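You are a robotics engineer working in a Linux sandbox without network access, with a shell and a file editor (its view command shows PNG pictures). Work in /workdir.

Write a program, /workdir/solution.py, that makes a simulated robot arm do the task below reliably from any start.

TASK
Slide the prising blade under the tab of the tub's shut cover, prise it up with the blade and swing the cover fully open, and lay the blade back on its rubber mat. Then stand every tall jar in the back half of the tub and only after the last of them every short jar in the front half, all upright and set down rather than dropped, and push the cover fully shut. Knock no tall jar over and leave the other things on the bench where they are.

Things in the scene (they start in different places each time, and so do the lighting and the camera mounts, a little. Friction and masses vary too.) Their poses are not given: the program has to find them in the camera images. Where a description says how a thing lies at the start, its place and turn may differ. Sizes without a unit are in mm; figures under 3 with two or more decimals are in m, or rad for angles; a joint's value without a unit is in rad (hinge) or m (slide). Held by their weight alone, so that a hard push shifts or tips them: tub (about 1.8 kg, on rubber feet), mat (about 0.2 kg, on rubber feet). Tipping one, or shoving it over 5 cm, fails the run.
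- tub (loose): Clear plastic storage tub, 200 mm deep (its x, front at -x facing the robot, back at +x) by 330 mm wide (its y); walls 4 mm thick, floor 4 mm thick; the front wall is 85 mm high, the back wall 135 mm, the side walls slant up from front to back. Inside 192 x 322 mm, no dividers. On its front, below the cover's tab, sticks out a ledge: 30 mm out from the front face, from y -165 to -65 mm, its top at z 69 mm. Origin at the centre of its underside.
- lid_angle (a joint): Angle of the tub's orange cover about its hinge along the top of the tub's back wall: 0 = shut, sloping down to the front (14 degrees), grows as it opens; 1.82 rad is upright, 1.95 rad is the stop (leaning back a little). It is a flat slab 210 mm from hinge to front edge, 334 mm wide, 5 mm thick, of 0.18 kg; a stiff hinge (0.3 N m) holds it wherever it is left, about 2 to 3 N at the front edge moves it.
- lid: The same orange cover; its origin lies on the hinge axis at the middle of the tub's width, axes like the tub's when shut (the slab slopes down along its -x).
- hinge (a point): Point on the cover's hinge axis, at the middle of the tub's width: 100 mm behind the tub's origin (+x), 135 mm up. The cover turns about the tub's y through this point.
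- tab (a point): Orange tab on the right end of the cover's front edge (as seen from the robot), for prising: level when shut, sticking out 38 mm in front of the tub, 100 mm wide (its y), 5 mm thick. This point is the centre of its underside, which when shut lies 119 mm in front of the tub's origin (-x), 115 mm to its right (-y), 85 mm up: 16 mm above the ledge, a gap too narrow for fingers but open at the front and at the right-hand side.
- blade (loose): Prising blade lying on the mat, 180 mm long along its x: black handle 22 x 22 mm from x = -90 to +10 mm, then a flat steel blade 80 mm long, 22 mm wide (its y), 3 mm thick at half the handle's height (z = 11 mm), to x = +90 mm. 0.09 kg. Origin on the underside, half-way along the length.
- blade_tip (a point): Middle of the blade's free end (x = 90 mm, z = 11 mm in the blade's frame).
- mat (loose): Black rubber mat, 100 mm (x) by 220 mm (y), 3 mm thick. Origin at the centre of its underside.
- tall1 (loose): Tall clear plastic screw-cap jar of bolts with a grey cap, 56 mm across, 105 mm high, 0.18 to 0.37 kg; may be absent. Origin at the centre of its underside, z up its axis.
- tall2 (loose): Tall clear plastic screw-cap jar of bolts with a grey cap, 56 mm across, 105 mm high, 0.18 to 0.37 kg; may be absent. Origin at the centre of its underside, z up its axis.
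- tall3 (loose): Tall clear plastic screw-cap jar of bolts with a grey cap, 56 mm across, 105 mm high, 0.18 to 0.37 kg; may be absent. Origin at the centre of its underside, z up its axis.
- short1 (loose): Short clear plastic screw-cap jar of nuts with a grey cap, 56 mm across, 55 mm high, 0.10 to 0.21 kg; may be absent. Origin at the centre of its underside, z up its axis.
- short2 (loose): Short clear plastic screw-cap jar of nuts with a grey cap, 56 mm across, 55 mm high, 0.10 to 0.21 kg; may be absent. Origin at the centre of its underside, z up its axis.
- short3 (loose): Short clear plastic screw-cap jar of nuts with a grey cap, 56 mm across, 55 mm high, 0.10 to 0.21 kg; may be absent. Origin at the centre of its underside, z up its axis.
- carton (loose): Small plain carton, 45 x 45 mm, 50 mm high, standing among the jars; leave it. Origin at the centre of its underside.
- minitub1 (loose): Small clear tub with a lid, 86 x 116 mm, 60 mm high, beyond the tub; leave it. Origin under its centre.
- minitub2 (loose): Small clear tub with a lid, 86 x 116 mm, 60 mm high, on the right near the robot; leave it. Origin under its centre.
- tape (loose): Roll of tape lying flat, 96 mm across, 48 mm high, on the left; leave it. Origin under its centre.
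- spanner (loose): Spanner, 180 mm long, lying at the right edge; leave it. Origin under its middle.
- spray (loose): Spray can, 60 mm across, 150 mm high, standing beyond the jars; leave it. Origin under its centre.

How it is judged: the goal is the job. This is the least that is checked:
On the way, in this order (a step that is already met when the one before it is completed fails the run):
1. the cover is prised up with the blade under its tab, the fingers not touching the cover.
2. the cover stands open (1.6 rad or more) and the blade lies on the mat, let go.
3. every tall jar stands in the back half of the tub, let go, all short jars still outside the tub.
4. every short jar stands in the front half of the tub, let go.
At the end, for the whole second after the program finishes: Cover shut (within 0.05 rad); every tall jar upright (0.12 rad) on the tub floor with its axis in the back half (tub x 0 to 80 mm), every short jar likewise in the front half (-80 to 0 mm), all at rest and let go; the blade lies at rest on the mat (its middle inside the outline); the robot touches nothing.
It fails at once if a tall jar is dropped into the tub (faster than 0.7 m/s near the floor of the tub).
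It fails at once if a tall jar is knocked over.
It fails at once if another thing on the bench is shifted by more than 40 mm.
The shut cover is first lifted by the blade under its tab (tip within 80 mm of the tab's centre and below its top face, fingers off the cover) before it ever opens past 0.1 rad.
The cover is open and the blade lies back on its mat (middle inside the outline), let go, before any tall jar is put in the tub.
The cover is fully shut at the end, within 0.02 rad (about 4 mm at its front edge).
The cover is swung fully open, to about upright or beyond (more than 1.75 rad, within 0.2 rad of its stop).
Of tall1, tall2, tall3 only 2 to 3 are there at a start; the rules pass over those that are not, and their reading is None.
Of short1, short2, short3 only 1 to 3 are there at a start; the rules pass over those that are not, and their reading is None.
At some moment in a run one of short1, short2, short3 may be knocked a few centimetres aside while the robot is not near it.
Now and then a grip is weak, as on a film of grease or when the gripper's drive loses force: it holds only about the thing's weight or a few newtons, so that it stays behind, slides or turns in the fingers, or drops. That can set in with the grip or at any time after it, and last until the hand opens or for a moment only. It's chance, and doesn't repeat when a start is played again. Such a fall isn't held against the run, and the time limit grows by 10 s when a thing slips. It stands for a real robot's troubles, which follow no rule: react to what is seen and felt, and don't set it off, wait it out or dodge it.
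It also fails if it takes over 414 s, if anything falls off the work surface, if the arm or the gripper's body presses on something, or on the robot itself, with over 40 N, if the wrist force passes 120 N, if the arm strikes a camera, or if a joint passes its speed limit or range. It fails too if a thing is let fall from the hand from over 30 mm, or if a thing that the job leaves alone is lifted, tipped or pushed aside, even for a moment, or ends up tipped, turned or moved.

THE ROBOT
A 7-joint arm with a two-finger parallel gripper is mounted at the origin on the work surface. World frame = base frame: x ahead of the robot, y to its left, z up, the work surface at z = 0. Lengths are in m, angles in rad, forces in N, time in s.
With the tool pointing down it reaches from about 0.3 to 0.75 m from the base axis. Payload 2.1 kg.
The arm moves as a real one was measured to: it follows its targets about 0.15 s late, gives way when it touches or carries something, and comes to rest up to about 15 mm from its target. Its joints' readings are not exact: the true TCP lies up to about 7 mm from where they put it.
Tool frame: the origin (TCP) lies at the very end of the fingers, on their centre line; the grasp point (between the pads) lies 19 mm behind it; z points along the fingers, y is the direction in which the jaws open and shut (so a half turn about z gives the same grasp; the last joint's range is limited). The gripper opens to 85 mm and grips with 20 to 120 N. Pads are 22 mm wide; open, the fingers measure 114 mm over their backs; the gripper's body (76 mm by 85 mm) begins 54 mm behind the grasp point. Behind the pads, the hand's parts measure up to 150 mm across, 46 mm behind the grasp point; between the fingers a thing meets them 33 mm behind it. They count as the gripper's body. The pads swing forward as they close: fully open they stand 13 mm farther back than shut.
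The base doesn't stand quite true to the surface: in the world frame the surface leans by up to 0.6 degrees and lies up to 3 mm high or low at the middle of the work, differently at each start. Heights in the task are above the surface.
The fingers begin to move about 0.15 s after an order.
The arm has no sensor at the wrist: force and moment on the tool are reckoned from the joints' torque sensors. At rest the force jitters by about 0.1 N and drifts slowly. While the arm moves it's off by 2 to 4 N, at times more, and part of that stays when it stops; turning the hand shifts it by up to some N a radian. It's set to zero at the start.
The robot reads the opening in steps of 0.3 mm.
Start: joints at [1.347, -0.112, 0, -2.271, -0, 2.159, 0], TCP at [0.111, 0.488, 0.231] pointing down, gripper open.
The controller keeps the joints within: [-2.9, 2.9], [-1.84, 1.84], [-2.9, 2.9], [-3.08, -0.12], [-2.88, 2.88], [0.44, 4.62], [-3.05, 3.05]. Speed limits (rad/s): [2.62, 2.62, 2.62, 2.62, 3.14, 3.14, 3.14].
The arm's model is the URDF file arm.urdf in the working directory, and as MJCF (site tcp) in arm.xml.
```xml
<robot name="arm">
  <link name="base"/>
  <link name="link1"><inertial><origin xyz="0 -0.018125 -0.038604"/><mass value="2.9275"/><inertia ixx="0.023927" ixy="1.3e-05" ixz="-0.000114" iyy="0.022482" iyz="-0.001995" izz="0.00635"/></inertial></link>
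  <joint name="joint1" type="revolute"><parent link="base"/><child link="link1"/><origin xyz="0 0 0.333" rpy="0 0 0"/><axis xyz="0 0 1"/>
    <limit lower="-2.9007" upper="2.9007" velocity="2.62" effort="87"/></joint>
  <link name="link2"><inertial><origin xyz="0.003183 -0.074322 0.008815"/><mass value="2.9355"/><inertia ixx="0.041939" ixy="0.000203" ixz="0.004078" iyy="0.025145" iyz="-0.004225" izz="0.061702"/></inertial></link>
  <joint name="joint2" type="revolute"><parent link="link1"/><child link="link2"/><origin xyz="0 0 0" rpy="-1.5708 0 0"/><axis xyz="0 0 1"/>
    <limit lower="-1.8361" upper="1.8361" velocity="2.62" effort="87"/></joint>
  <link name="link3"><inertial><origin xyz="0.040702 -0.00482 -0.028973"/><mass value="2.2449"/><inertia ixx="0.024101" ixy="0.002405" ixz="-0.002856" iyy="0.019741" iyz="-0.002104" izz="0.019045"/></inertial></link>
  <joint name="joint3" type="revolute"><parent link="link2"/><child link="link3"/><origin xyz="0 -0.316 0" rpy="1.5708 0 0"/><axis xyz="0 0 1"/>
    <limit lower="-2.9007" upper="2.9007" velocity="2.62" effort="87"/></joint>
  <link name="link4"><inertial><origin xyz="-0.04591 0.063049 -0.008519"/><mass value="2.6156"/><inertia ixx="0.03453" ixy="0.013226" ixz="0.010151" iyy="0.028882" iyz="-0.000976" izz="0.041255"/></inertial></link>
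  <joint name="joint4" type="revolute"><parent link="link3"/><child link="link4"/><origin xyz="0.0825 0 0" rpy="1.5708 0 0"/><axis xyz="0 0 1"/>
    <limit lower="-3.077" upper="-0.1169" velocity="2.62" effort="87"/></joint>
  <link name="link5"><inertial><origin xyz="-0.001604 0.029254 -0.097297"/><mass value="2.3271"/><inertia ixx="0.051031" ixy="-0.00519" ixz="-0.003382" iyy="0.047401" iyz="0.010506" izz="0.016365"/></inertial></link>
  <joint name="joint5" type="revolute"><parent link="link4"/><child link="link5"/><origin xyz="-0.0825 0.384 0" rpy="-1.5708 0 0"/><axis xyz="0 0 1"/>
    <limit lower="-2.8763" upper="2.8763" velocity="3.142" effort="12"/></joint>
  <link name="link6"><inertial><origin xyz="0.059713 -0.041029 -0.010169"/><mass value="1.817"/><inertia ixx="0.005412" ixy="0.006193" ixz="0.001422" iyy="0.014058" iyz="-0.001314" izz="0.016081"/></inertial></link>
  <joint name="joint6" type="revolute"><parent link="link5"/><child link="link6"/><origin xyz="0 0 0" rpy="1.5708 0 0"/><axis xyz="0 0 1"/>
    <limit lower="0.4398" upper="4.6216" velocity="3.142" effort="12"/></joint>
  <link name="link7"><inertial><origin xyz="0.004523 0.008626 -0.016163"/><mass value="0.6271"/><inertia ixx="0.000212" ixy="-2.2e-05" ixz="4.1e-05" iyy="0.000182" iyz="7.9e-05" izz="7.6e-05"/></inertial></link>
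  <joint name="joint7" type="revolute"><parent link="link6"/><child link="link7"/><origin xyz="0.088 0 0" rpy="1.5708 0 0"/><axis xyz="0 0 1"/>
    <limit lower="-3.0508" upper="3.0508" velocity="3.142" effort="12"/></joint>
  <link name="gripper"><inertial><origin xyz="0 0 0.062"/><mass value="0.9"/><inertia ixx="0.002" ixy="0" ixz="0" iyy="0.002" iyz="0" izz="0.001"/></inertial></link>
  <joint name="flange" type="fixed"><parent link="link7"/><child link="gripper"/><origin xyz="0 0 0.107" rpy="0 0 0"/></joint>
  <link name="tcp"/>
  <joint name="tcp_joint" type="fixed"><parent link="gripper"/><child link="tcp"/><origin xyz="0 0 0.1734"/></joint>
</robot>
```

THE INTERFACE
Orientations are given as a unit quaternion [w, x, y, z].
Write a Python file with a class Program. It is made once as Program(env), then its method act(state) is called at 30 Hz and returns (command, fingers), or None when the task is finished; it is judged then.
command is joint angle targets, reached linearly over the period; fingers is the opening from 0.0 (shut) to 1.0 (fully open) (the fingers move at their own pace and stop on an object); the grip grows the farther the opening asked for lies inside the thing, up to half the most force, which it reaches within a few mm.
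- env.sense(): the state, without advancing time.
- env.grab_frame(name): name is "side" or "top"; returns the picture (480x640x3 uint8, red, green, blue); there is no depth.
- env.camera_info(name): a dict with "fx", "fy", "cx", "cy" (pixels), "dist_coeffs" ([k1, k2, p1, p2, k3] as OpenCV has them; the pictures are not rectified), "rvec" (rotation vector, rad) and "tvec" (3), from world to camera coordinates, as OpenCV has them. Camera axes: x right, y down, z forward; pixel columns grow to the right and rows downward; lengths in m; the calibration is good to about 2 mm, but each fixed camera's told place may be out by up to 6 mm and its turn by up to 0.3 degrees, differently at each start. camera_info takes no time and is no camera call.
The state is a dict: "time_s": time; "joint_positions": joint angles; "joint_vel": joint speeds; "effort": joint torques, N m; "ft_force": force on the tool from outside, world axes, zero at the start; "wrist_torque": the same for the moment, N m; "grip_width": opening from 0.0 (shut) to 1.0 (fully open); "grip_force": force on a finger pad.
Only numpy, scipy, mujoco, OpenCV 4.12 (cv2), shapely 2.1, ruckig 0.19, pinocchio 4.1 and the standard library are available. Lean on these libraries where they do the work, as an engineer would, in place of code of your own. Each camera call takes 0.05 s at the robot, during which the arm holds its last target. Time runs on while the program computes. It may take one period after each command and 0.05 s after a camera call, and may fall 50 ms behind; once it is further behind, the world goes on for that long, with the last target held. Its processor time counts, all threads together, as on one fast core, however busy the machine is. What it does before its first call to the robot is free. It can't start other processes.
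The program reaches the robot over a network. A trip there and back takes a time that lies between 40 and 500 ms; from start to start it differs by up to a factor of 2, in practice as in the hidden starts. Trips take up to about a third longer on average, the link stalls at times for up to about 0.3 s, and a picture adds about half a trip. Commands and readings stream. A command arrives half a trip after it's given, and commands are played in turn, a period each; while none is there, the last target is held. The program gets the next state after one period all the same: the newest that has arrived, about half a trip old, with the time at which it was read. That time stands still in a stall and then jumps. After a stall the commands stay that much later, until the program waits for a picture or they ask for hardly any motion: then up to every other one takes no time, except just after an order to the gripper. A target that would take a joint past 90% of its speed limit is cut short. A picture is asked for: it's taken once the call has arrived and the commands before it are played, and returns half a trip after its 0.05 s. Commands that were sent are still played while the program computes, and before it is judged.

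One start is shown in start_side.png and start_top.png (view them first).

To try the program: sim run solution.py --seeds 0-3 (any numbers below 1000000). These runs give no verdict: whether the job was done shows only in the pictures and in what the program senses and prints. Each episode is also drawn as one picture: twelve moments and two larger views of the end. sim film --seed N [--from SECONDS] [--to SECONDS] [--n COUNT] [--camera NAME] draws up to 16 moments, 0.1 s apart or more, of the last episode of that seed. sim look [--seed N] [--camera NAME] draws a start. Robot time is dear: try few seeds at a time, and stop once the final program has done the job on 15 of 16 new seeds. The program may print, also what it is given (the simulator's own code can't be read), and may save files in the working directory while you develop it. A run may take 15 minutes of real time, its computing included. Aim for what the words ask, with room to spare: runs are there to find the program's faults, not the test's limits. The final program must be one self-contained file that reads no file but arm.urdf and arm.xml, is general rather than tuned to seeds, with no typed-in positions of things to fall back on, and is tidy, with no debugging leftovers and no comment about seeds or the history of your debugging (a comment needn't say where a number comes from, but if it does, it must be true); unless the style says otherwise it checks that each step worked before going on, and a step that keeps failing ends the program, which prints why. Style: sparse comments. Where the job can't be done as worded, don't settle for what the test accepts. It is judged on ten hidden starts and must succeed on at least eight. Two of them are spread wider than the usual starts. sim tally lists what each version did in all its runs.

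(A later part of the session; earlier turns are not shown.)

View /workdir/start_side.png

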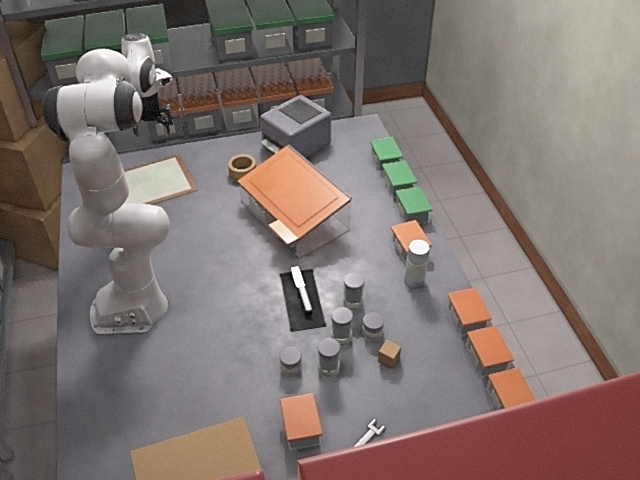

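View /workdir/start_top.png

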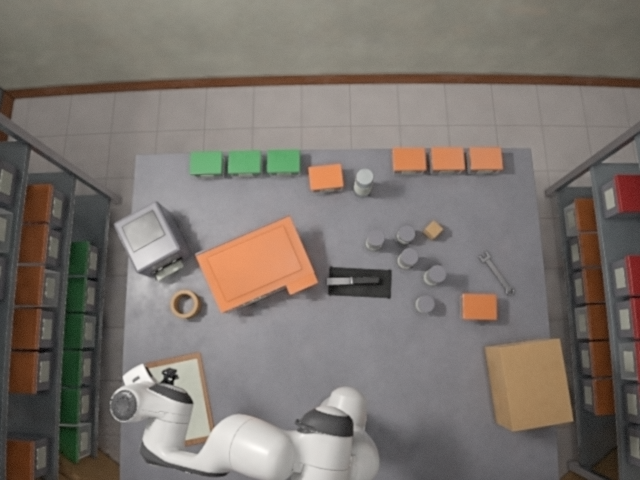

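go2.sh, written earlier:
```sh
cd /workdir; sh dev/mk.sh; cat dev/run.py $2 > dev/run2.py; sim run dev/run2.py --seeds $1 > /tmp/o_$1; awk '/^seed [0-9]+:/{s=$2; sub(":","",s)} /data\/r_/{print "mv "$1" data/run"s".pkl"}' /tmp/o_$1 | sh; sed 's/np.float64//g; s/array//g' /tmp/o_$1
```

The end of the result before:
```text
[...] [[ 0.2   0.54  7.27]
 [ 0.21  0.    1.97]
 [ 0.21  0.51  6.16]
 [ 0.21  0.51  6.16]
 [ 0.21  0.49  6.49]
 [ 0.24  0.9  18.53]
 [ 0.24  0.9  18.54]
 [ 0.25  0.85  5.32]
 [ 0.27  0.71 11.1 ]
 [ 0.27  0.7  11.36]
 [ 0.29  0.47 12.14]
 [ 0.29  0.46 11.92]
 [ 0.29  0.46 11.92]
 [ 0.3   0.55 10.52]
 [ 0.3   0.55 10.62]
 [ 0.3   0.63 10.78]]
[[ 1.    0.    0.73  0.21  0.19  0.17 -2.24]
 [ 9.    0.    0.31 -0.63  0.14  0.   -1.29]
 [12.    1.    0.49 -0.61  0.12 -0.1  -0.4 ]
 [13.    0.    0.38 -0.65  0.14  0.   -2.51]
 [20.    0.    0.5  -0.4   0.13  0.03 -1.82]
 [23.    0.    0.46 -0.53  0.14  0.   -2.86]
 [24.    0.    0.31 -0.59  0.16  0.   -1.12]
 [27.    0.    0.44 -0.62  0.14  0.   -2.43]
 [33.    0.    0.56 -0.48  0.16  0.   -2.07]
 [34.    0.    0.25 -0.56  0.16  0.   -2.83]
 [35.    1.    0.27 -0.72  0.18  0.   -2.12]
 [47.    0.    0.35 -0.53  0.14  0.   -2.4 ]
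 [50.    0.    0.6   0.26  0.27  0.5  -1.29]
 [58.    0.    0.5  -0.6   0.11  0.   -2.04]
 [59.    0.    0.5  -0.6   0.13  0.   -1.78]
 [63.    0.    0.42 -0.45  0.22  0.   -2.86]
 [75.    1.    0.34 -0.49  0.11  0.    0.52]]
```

```bash
cd /workdir && python - <<'P'
t=open('dev/b_vision.py').read()
def rep(a,b,n=1):
    global t
    assert t.count(a)>=1,a
    t=t.replace(a,b)
rep("likeness > 0.19","likeness > 0.1")
rep('''    print("fallen", score, x, y, yaw)\n''','')
open('dev/b_vision.py','w').write(t)
t=open('dev/c_task.py').read()
rep('''        grip.height = robot.tcp[2] - under
''','''        grip.height = robot.tcp[2] - under
        if held and blade_parts(self.blade)[1][0].intersects(footprint(self.tub, [-0.145, -0.1], [-0.17, -0.06])):
            yield from robot.line(robot.hand + np.r_[0.01 * UP - 0.05 * heading(self.tub[3]), 0, 0], 0.05)
''')
open('dev/c_task.py','w').write(t)
P
cat > dev/drop2.py <<'P'

_Q=Program
class Program(_Q):
    n=0;k=0;drop=False
    def take_jar(s,j):
        s.drop=False;s.n+=1;s.k=0;s.src=j.base
        return (yield from super().take_jar(j))
    def act(s,st):
        c=super().act(st)
        if c is None:return c
        h=s.robot.hand
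        if s.tag=='carry_jar':
            d=np.linalg.norm((h[:3]-s.src)[:2])
            if s.n==1 and d>.12:s.drop=True
            if s.n==3 and s.in_tub(h[:3]) and abs(local(h[:3],s.tub)[1])<.1:s.drop=True
            if s.n==6 and d>.2:s.drop=True
        s.k+=s.drop
        return (c[0],.058/.085) if 0<s.k<20 else c
P
ls dev; sh dev/go2.sh 58-59 dev/drop2.py | cut -c1-200
```

```text
a_motion.py
b_exp2.py
b_vision.py
c1.py
c2.py
c3.py
c4.py
c5.py
c_task.py
consts.py
drop.py
drop2.py
dry.py
exp1.py
exp2.py
fb.py
go.sh
go2.sh
grab.py
hook.py
id.py
id2.py
id3.py
j1.py
j2.py
j3.py
j4.py
j5.py
j6.py
j7.py
j8.py
j9.py
k1.py
lib.py
lp.py
m.py
mk.sh
off.py
p1.py
p2.py
p3.py
plant.py
plot.py
run.py
run2.py
setw.py
sh.py
t.py
v1.py
v2.py
z.py
seed 58: ran (135.32 s, 6.25 s of it while the program computed)
  peaks (forces smoothed over 0.04 s; joint_speed as a share of its limit): {'wrist_N': 16.14, 'joint_speed': 0.46}
  printed:
    data/r_5736861.pkl
    3 ** weak/lost (True, False) calibrate [140.4 493.6 223.6] 0.0
    3 ** weak/lost (False, False) calibrate [161.3 493.8 223. ] 0.0
    20 calibrate  (([-7.5,  9.7, 11.6,  5.2, 18.9, -2.1, -0. ]), ([0.438, 0.417, 0.199, 0.134, 0.229, 0.133, 0.237, 0.028, 0.143]))
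    32 feel_bench  ((-1.7), ([ 0.524,  0.275, -0.   ,  0.304]), 'T(565,-207)16 S(471,-273)14 T(368,-330)10 S(518,-471)4 S(622,-348)4')
    46 take_blade True (BladeGrip(along=-0.025, turn=0, tilt=0, height=(0.001647789018716931)), (-3.7), (20.6))
    50 ** weak/lost (True, np.False_) insert_blade [335.5  25.1 120.5] 24.3
    51 ** weak/lost (False, np.False_) insert_blade [335.8  25.1 120.6] 45.7
    57 insert_blade True 
    66 prise  0.75
    76 ** weak/lost (np.False_, np.True_) lay_blade [ 428.7 -111.1    5.5] 65.4
    76 ** weak/lost (np.False_, np.False_) lay_blade [ 428.8 -111.2    5.7] 65.1
    78 lay_blade  5.3
    81 look  ('1.885', 'S(471,-272)17 T(565,-207)17 T(366,-331)14 S(623,-350)10 S(519,-472)8 S(453,-549)-3')
    92 take_jar True ((54.0), 63)
    95 ** weak/lost (True, np.False_) carry_jar [567.4 -71.5 224.7] 0.0
    96 carry_jar False 
    96 ** weak/lost (np.False_, np.False_) stand_jar [560.   67.4 227.6] 0.0
    98 stand_jar  (([52.5, 74. , 73. ]), (-66.0))
    100 look  ('1.885', 'S(471,-272)17 T(368,-330)12 S(623,-350)11 S(519,-472)8 S(535,85)0 S(473,46)-3 S(454,-548)-3 S(396,-390)-4')
    113 take_jar True ((54.3), 63)
    126 carry_jar True 
    129 stand_jar  (([52.5, 74. , 73. ]), (3.7))
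    132 look  ('1.884', 'Tin(51,74)21 S(471,-272)16 S(623,-350)10 S(518,-472)7 S(535,85)0 S(475,49)-3 S(454,-548)-4')
    Stopped: a jar is no longer to be seen.
    END 132
seed 59: ran (221.77 s, 9.4 s of it while the program computed)
  peaks (forces smoothed over 0.04 s; joint_speed as a share of its limit): {'wrist_N': 16.14, 'joint_speed': 0.46}
  printed:
    data/r_5575771.pkl
    3 ** weak/lost (True, False) calibrate [152.4 493.8 223.1] 0.0
    3 ** weak/lost (False, False) calibrate [172.7 492.9 222.4] 0.0
    20 calibrate  (([-8.8, 10.6, 10. ,  5.5, 20. , -0.9, -0. ]), ([0.225, 0.336, 0.148, 0.299, 0.548, 0.321, 0.6  , 0.27 , 0.2  ]))
    32 feel_bench  ((-1.9), ([ 0.536,  0.24 , -0.   ,  0.343]), 'T(604,-279)19 S(524,-353)17 T(537,-455)16 T(680,-186)16 S(657,-94)6 S(276,-630)-2')
    43 take_blade True (BladeGrip(along=-0.025, turn=0, tilt=0, height=(0.004126415712402801)), (1.0), (20.6))
    55 insert_blade True 
    63 prise  0.5
    74 ** weak/lost (np.False_, np.True_) lay_blade [ 536.8 -147.     8.8] 59.3
    74 ** weak/lost (np.False_, np.False_) lay_blade [ 537.  -147.1    9.2] 58.8
    75 lay_blade  8.4
    79 look  ('1.919', 'T(538,-456)23 T(605,-281)22 T(681,-187)19 S(658,-94)11 S(273,-632)-4')
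    91 take_jar True ((54.3), 64)
    94 ** weak/lost (True, np.False_) carry_jar [ 551.2 -332.6  222. ] 0.0
    95 carry_jar False 
    95 ** weak/lost (np.False_, np.False_) stand_jar [ 553.5 -177.8  226.2] 0.0
    97 stand_jar  (([52.5, 80. , 73. ]), (-62.6))
    99 look  ('1.918', 'T(604,-280)21 T(681,-187)20 S(657,-94)10 S(274,-631)-2')
    110 take_jar True ((54.6), 64)
    110 carry_jar False 
    110 ** weak/lost (True, np.False_) stand_jar [ 608.9 -281.9   69.8] 28.4
    110 ** weak/lost (False, np.False_) stand_jar [ 608.5 -281.6   70.5] 63.6
    116 stand_jar  (([52.5, 80. , 73. ]), (-1.3))
    119 look  ('1.917', 'T(606,-279)23 T(681,-187)18 S(657,-94)10 S(273,-630)-2')
    129 take_jar True ((54.6), 63)
    133 ** weak/lost (True, np.False_) carry_jar [569.7 157.2 226.5] 0.0
    134 ** weak/lost (np.False_, np.True_) carry_jar [558.2 311.2 230.3] 0.0
    134 carry_jar False 
    134 ** weak/lost (np.False_, False) stand_jar [562.1 333.6 228.4] 0.0
    137 stand_jar  (([52.5, 80. , 73. ]), (-1.3))
    139 look  ('1.917', 'T(681,-186)21 S(579,-358)11 S(657,-95)10 S(274,-629)-2')
    150 take_jar True ((54.3), 64)
    161 carry_jar False 
    175 carry_jar True 
    177 stand_jar  (([52.5, 80. , 73. ]), (-0.3))
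    180 look  ('1.917', 'S(580,-358)15 T(684,-184)14 S(657,-94)10 S(274,-631)-2')
    192 take_jar True ((54.9), 34)
    192 carry_jar False 
    192 ** weak/lost (True, np.False_) stand_jar [ 688.9 -185.3   71.4] 16.3
    192 ** weak/lost (False, np.False_) stand_jar [ 688.4 -185.2   69.4] 60.6
    196 stand_jar  (([ 52.5, -80. ,  73. ]), (-0.1))
    199 look  ('1.917', 'T(685,-184)17 S(579,-358)15 S(657,-94)11 S(273,-629)-2')
    209 take_jar True ((54.3), 63)
    213 ** weak/lost (True, np.False_) carry_jar [650.9  22.2 223.6] 0.0
    213 ** weak/lost (np.False_, np.False_) carry_jar [618.2 168.1 226.6] 0.0
    213 ** weak/lost (np.False_, np.True_) carry_jar [616.8 173.4 226.6] 0.0
    214 carry_jar False 
    214 ** weak/lost (np.False_, False) stand_jar [616.2 181.1 227.5] 0.0
    217 stand_jar  (([ 52.5, -80. ,  73. ]), (-0.1))
    219 look  ('1.917', 'S(578,-358)12 S(657,-95)11 S(275,-631)-2')
    Stopped: a jar is no longer to be seen.
    END 219
seed 58 drawn, picture: /workdir/pics/film_73_58.png
seed 59 drawn, picture: /workdir/pics/film_73_59.png
2 run
```

```bash
cd /workdir && cat > dev/w.py <<'P'
from off import *
T=[]
for a in sys.argv[1:]:
    s,t=a.split(':');D=pickle.load(open(f'data/run{s}.pkl','rb'));r=[]
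    for n in('top','side'):
        c=Camera(D['info'][n],17);c.centre,c.rotation=D['cams'][n];sh=min([x for x in D['shots'] if x[0]==n],key=lambda x:abs(x[1]-float(t)));v=View(c,sh[4])
        u=c.project(np.array([.56,0,.03]));M=np.c_[np.eye(2)*2.4,[440,220]-2.4*u];w=cv2.warpAffine(v.rgb,M,(880,440),flags=cv2.INTER_CUBIC);r.append(((w/np.median(w)-1)*170+128).clip(0,255).astype(np.uint8))
    T.append(np.hstack(r))
cv2.imwrite('/tmp/T.png',np.vstack(T)[...,::-1])
P
python dev/w.py 58:100 59:99 59:139 59:219
```

View /tmp/T.png

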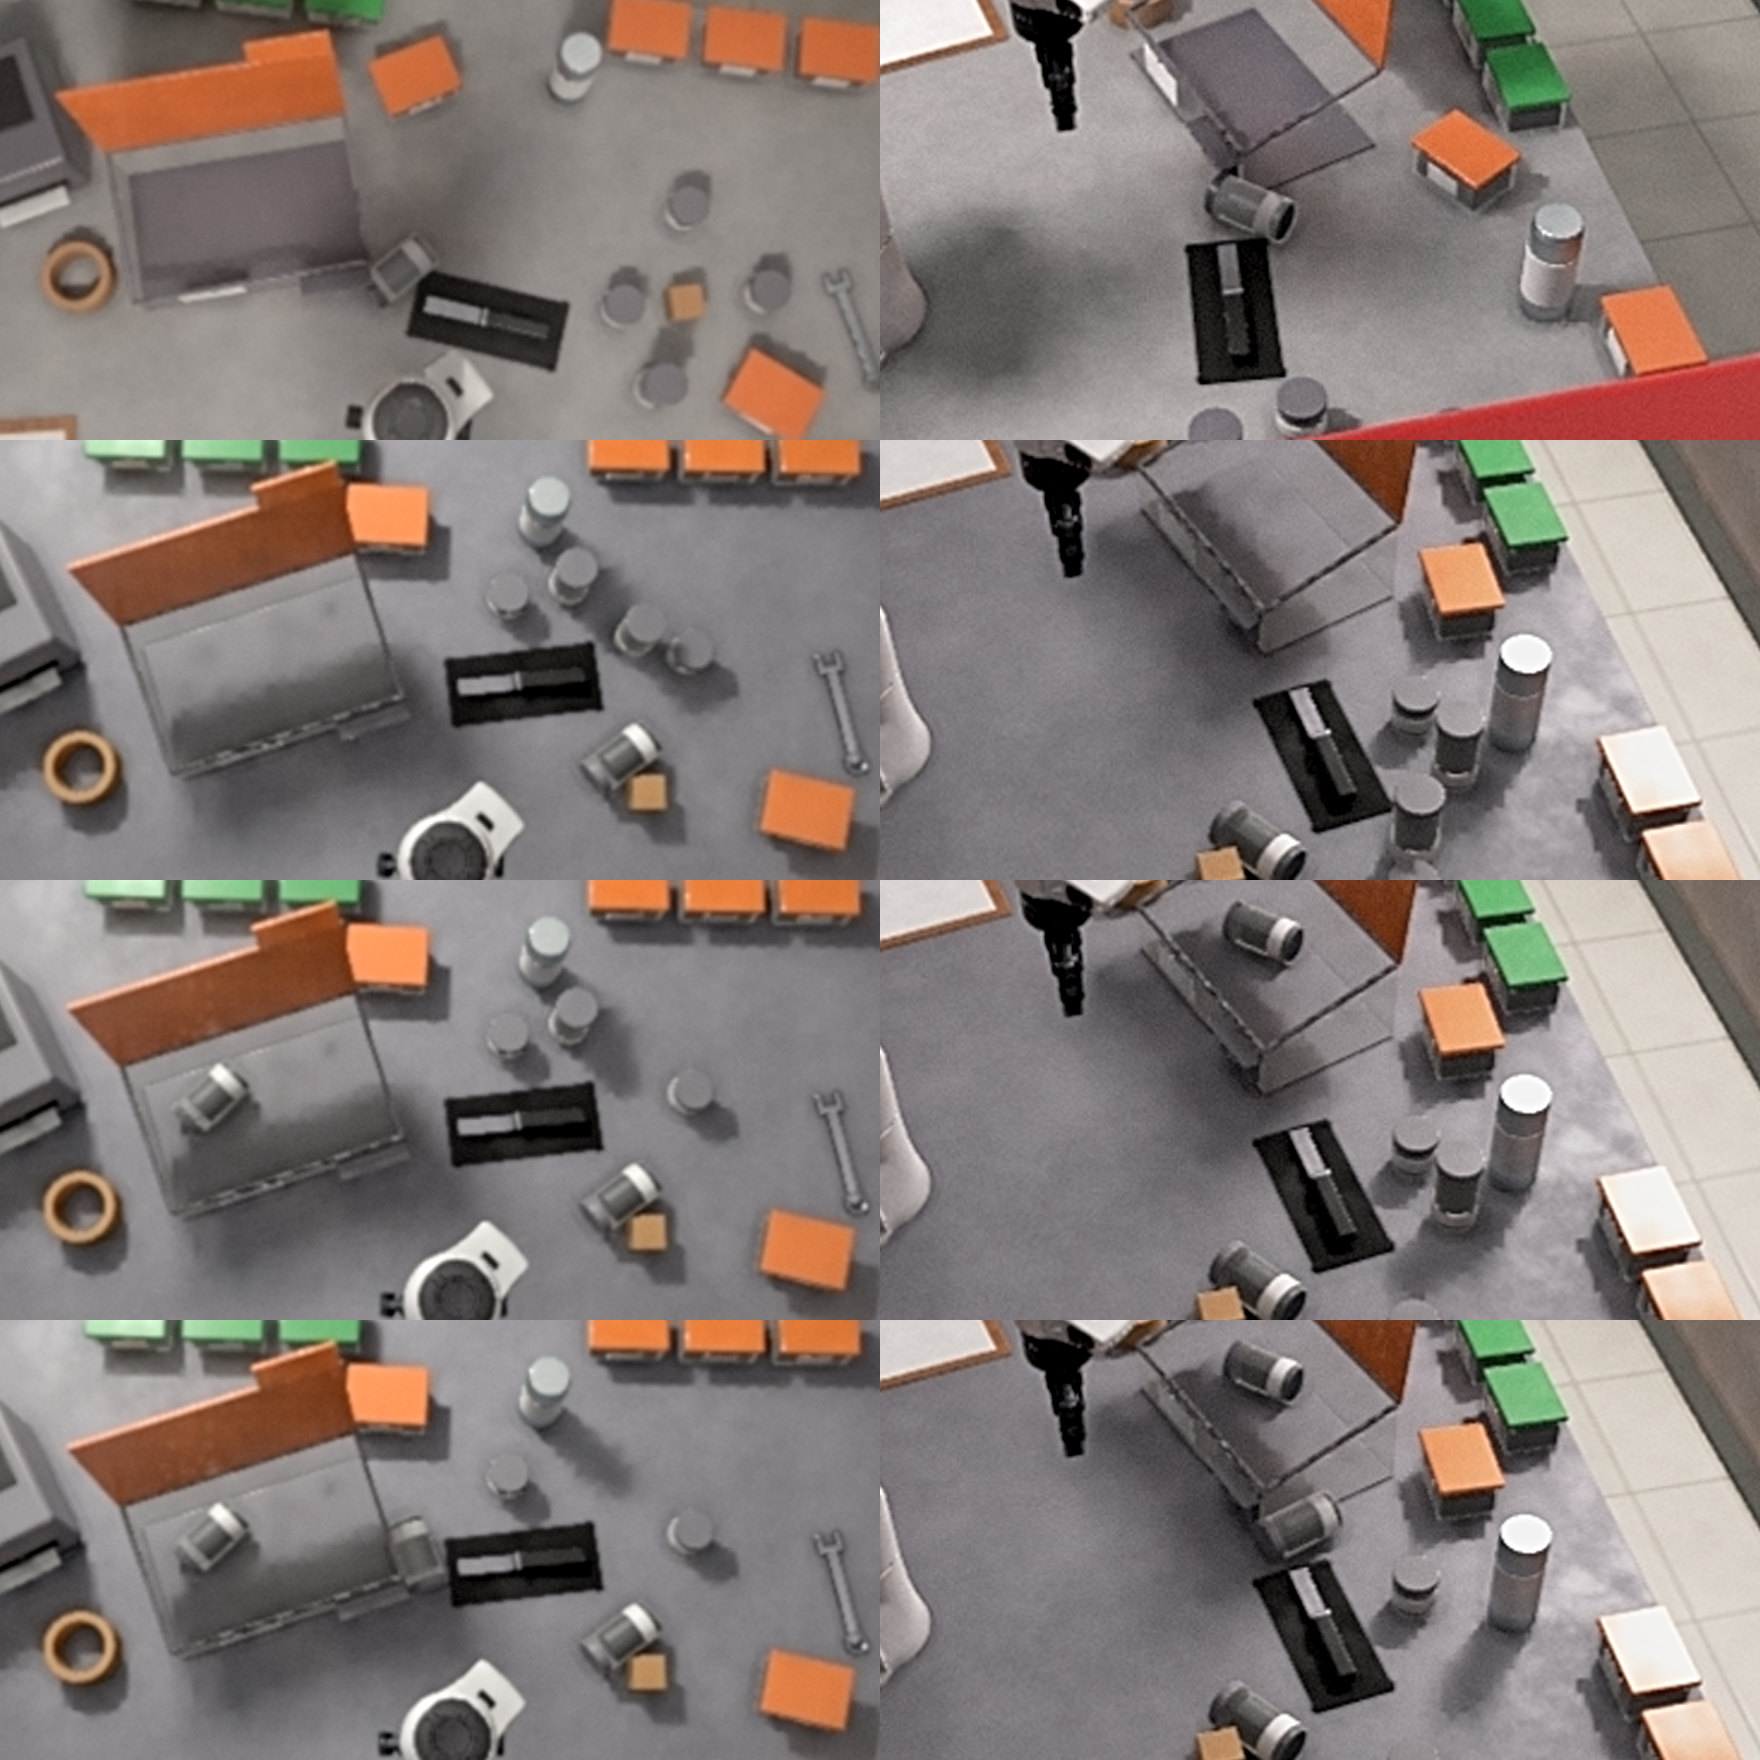

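```bash
cd /workdir && cat dev/grab.py; python -c "
import pickle;d=pickle.load(open('data/s3.pkl','rb'));print(d.keys())"; sim tally | tail -8
```

```text
import numpy as np, pickle
class Program:
    def __init__(s, env):
        s.env=env
    def act(s, st):
        e=s.env
        d={'st':st,'info':{n:e.camera_info(n) for n in('side','top')},'im':{n:[e.grab_frame(n) for _ in range(2)] for n in('side','top')}}
        f='g%d.pkl'%int(abs(d['info']['top']['tvec'][1])*1e7)
        pickle.dump(d,open('/workdir/data/'+f,'wb'))
        print(f)
        return None
dict_keys(['st', 'info', 'im'])
version 5, dev/exp2.py: 2 runs, on seeds 1-2; peak wrist force 14 N, highest fall 0 mm, largest shift of a thing to be left alone 0 mm
version 6, dev/run.py: 2 runs, on seeds 0-1; peak wrist force 19 N, highest fall 0 mm, largest shift of a thing to be left alone 0 mm
version 7, dev/run.py: 8 runs, on seeds 2-9; peak wrist force 24 N, highest fall 14 mm, largest shift of a thing to be left alone 0 mm
version 8, dev/run.py: 4 runs, on seeds 50-53; peak wrist force 23 N, highest fall 7 mm, largest shift of a thing to be left alone 0 mm
version 9, dev/run2.py: 2 runs, on seeds 54-55; peak wrist force 15 N, highest fall 94 mm, largest shift of a thing to be left alone 0 mm
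version 10, dev/run2.py: 2 runs, on seeds 56-57; peak wrist force 15 N, highest fall 24 mm, largest shift of a thing to be left alone 0 mm
version 11, dev/run2.py: 2 runs, on seeds 58-59; peak wrist force 16 N, highest fall 126 mm, largest shift of a thing to be left alone 3 mm
The program as it stands hasn't run.
```

```bash
cd /workdir && sim run dev/grab.py --seeds 200-239 > /tmp/g; awk '/^seed [0-9]+:/{s=$2; sub(":","",s)} /g[0-9]+.pkl/{print "mv data/"$NF" data/s"(s-152)".pkl"}' /tmp/g | sh; ls data/s*.pkl | wc -l; cat > dev/k2.py <<'P'
from off import *
from multiprocessing import Pool
def one(s):
    top,side,tub,mat,q=views(s);b=find_blade_on_mat(top,mat);jars,spray=find_jars(top,side,0)
    print(s,b is not None,spray is not None,' '.join('%s(%.0f,%.0f)%.0f/%.0f'%('TS'[j.height<.1],*j.base[:2]*1e3,j.score,j.lead) for j in jars),flush=True)
    u=top.camera.project(np.array([.53,-.3,.05]));k=1.75;M=np.c_[np.eye(2)*k,[175,150]-k*u];w=cv2.warpAffine(top.rgb,M,(350,300),flags=cv2.INTER_CUBIC);w=((w/np.median(w)-1)*200+128).clip(0,255).astype(np.uint8)
    for j in jars:cv2.putText(w,'%.0f'%j.score,tuple((top.camera.project(j.base+j.height*UP)*k+M[:,2]+[-7,4]).astype(int)),0,.4,(255,255,0) if j.height>.1 else (0,255,255))
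    cv2.putText(w,str(s),(3,14),0,.5,(255,0,0),2)
    return w,(tub,mat,b,jars,spray,find_clutter(top,tub))
if __name__=='__main__':
    o=Pool(4).map(one,range(48,88));T=[x[0] for x in o];pickle.dump([x[1] for x in o],open('data/scenes2.pkl','wb'))
    for n in(0,1):cv2.imwrite('/tmp/T%d.png'%n,np.vstack([np.hstack(T[i:i+5]) for i in range(20*n,20*n+20,5)])[...,::-1])
P
OMP_NUM_THREADS=1 python dev/k2.py | sort -n
```

View /tmp/T0.png

View /tmp/T1.png

```text
89
48 True True T(639,-233)23/41 T(452,-291)17/32 S(565,-316)16/43 S(523,-396)5/11 S(347,-375)0/3
49 True True T(523,-408)13/18 S(421,-363)13/30 T(362,-222)8/21 S(429,-472)7/13
50 True True T(496,-321)19/41 S(566,-384)18/35 T(628,-107)14/36 T(376,-314)13/33 S(451,-473)6/20
51 True True S(476,-433)13/40 T(603,-198)12/31 T(449,-325)12/22 T(597,-317)11/27
52 True True S(386,-434)18/55 T(587,-374)16/32 T(501,-324)16/28 S(600,-283)11/41 S(421,-355)10/36
53 True True T(630,-327)20/38 T(544,-242)17/37 S(413,-259)11/42 S(626,-134)8/30 T(507,-512)8/9 S(353,-398)3/12 S(467,-555)-0/3 S(678,-374)-4/12
54 True True T(658,-236)20/34 T(367,-455)18/25 T(511,-407)17/39 S(453,-286)12/33 S(456,494)-2/5
55 True True T(677,-81)18/27 S(656,-180)14/41 T(595,-327)12/35 S(404,-449)9/36 T(269,-344)7/25
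56 True True S(603,-383)16/31 T(658,-158)16/32 S(533,-325)15/31 T(470,-512)13/21 S(569,-196)9/19 T(340,-306)8/19
57 True True T(463,-330)16/33 S(619,-372)16/42 T(694,-140)16/21 S(655,-291)15/33 S(253,-559)-2/10
58 True True T(634,-354)20/42 T(665,-153)16/32 S(549,-341)16/43 S(624,-269)9/28 T(479,-515)6/10 S(436,-559)-2/5
59 True True S(668,-225)16/33 T(473,-305)13/33 T(334,-314)13/28 S(379,-422)11/35
60 True True T(672,-109)13/25 T(502,-462)12/19 S(634,-272)12/39 T(586,-395)9/14 S(359,-339)6/32
61 True True T(412,-457)15/18 S(497,-425)14/42 T(320,-364)14/23 S(568,-348)12/34 T(542,-225)12/31 S(665,-253)7/28 S(373,-510)-2/12
62 True True S(539,-436)3/27 S(548,-316)-2/20 S(267,-622)-3/6 S(475,-530)-4/21
63 True True T(630,-312)21/40 S(396,-492)16/30 T(448,-413)15/34 S(564,-413)15/46 T(388,-214)11/28 S(710,188)-2/6 S(641,331)-4/3
64 True True T(512,-409)18/30 S(628,-264)15/43 S(444,-277)12/47 T(665,-188)10/26
65 True True T(551,-342)12/27 S(372,-278)11/23 S(641,-248)10/26 S(452,-404)10/36 T(460,-293)8/24
66 True True S(554,-406)17/31 T(450,-535)14/30 T(624,-324)10/32 S(654,-245)1/24
67 True True T(501,-408)15/28 T(649,-209)14/26 T(604,-134)14/19 S(581,-307)13/27
68 True True T(664,-271)14/31 T(696,-152)13/24 S(336,-274)13/32 S(558,-314)12/36 S(387,-406)11/30
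69 True True T(660,-204)21/39 T(572,-274)18/41 S(488,-344)14/36 T(363,-342)12/31 S(339,494)-3/16
70 True True S(644,-229)13/41 T(531,-387)12/17 T(666,-98)8/23 S(400,-495)7/19 S(341,-423)4/14 T(724,-219)-2/13
71 True True T(650,-246)20/39 T(686,-169)19/33 T(571,-333)16/31 S(466,-424)12/38 S(362,-330)11/38
72 True True T(694,-96)15/26 S(513,-229)13/38 T(366,-246)11/24 S(267,-592)-2/9
73 True True T(432,-447)21/35 T(492,-349)16/36 T(614,-220)15/35 S(696,-69)12/30 S(591,-396)12/42 S(370,-220)8/33 T(688,315)-4/4
74 True True S(606,-277)15/40 S(714,-90)14/32 T(492,-340)12/28 T(633,-145)6/18 S(322,-324)6/34
75 True True T(485,-304)14/28 S(656,-164)13/33 T(424,-366)12/23 T(602,-286)12/29 S(520,-474)3/12 S(497,488)-2/7
76 True True T(664,-264)20/36 T(477,-402)16/29 S(568,-321)13/27 S(664,-78)10/17 S(574,-433)6/24 S(398,-535)-4/4
77 True True S(649,-218)18/34 S(593,-390)16/40 S(620,-302)15/41 T(536,-464)15/20 T(676,-110)14/25 T(399,-404)8/23
78 True True S(633,-324)7/21 S(677,-202)7/17 S(475,-426)7/22 S(431,-604)2/15 T(380,-429)2/9 T(691,-112)-4/12
79 True True T(511,-482)22/40 S(654,-225)16/41 S(517,-377)15/40 T(462,-286)12/29 S(611,-337)10/39
80 True True T(616,-205)15/34 T(446,-405)15/29 T(272,-330)10/25 S(690,-58)9/24 S(509,448)-2/12
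81 True True T(606,-224)19/36 T(451,-227)15/36 S(425,-508)11/17 T(447,-413)8/12 S(491,-540)-2/11 S(418,-595)-3/4
82 True True T(622,-293)22/39 T(677,-205)20/31 S(373,-457)3/8
83 True True T(539,-301)23/47 T(600,-209)20/42 T(458,-341)13/21 S(626,-360)11/34 S(556,-415)10/22
84 True True T(692,-182)23/36 T(627,-296)16/31 T(504,-502)16/29 S(543,-405)14/45 S(333,-390)12/28 S(482,-564)-3/9
85 True True S(622,-302)16/32 T(517,-348)15/34 T(662,-118)14/27 T(527,-475)12/15 S(604,437)-3/17
86 True True T(465,-369)17/35 S(597,-315)16/42 T(614,-58)14/27 S(613,-214)11/35 S(450,-284)9/31
87 True True S(524,-464)17/39 T(649,-204)16/30 T(708,-83)15/29 S(341,-423)10/35 S(623,-313)8/23
```

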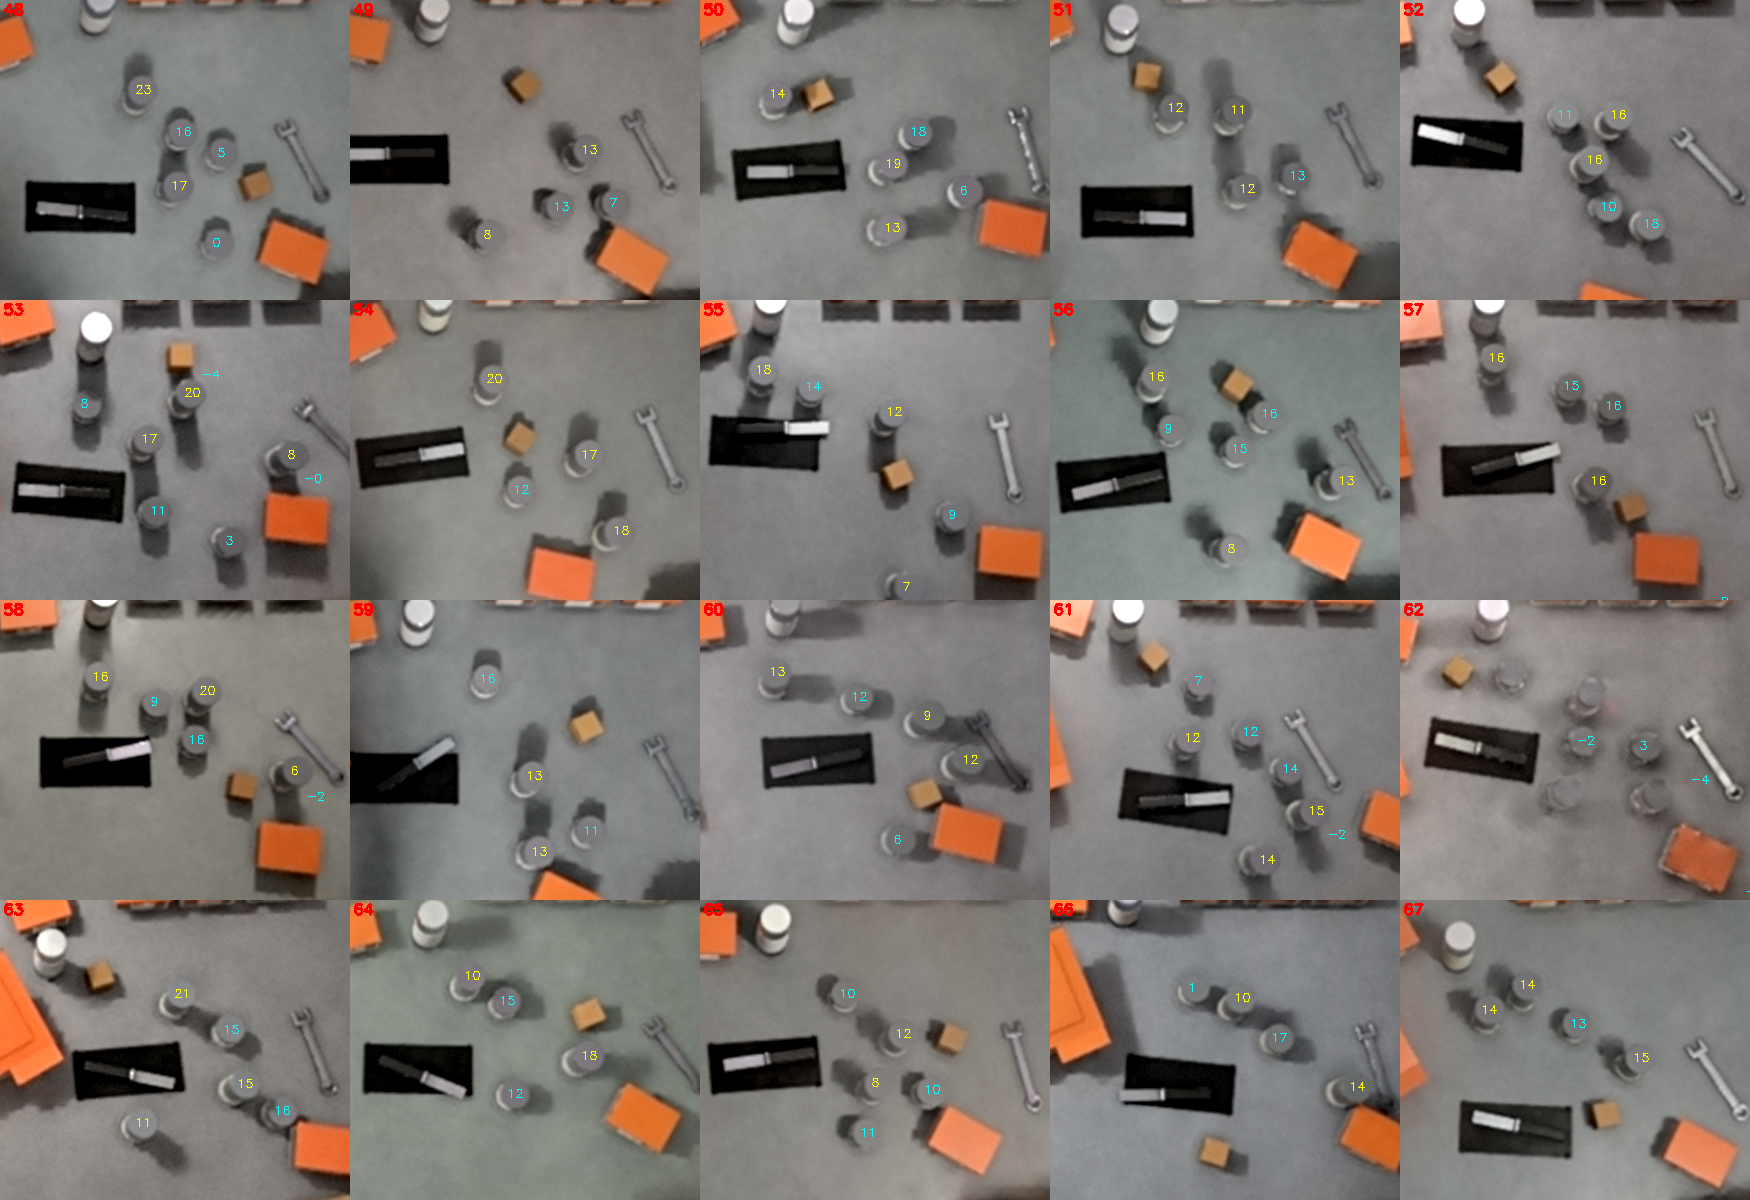

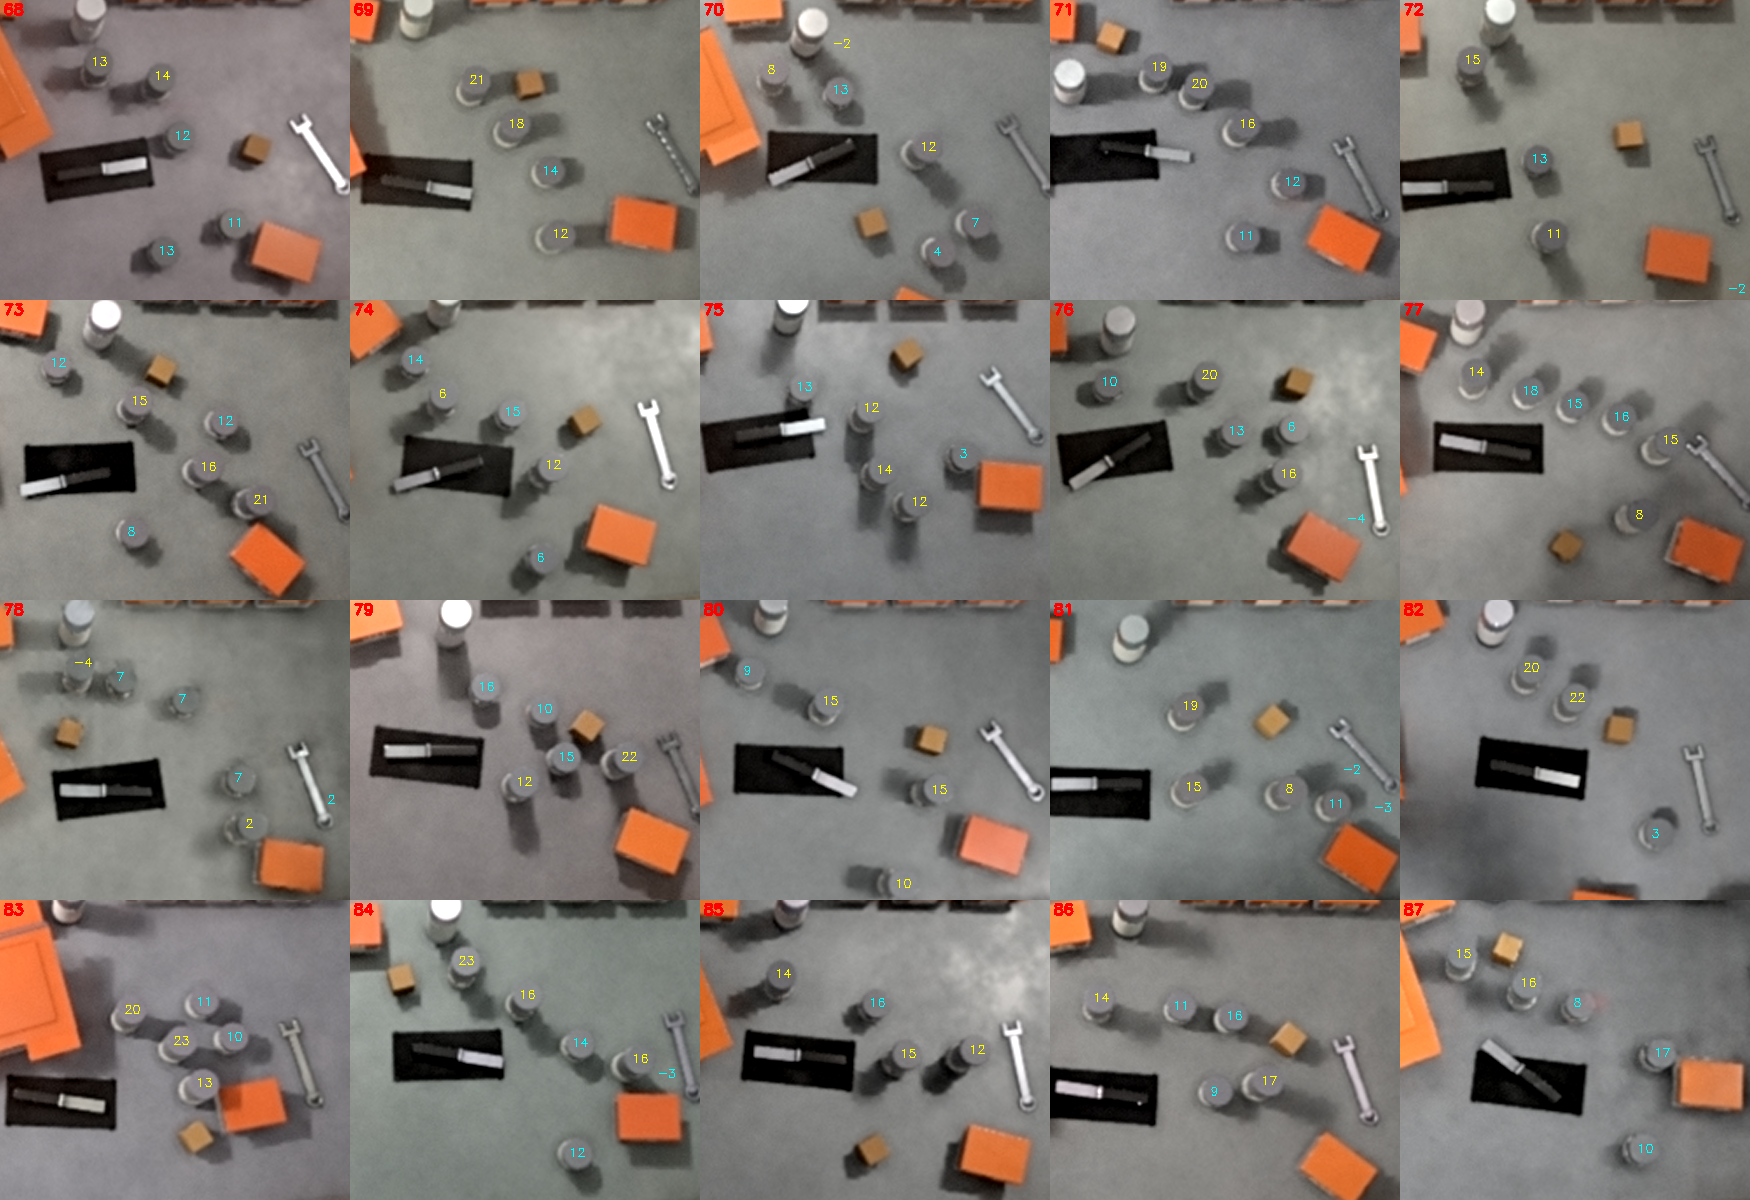

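```bash
cd /workdir && cat > dev/z2.py <<'P'
from off import *
T=[]
for s in map(int,sys.argv[1:]):
    r=[]
    for v in views(s)[:2]:
        u=v.camera.project(np.array([.55,-.29,.05]));k=4;M=np.c_[np.eye(2)*k,[440,300]-k*u];w=cv2.warpAffine(v.rgb,M,(880,600),flags=cv2.INTER_CUBIC);r.append(((w/np.median(w)-1)*250+128).clip(0,255).astype(np.uint8))
    T.append(np.hstack(r))
cv2.imwrite('/tmp/T.png',np.vstack(T)[...,::-1])
P
python dev/z2.py 62 78 66
```

View /tmp/T.png

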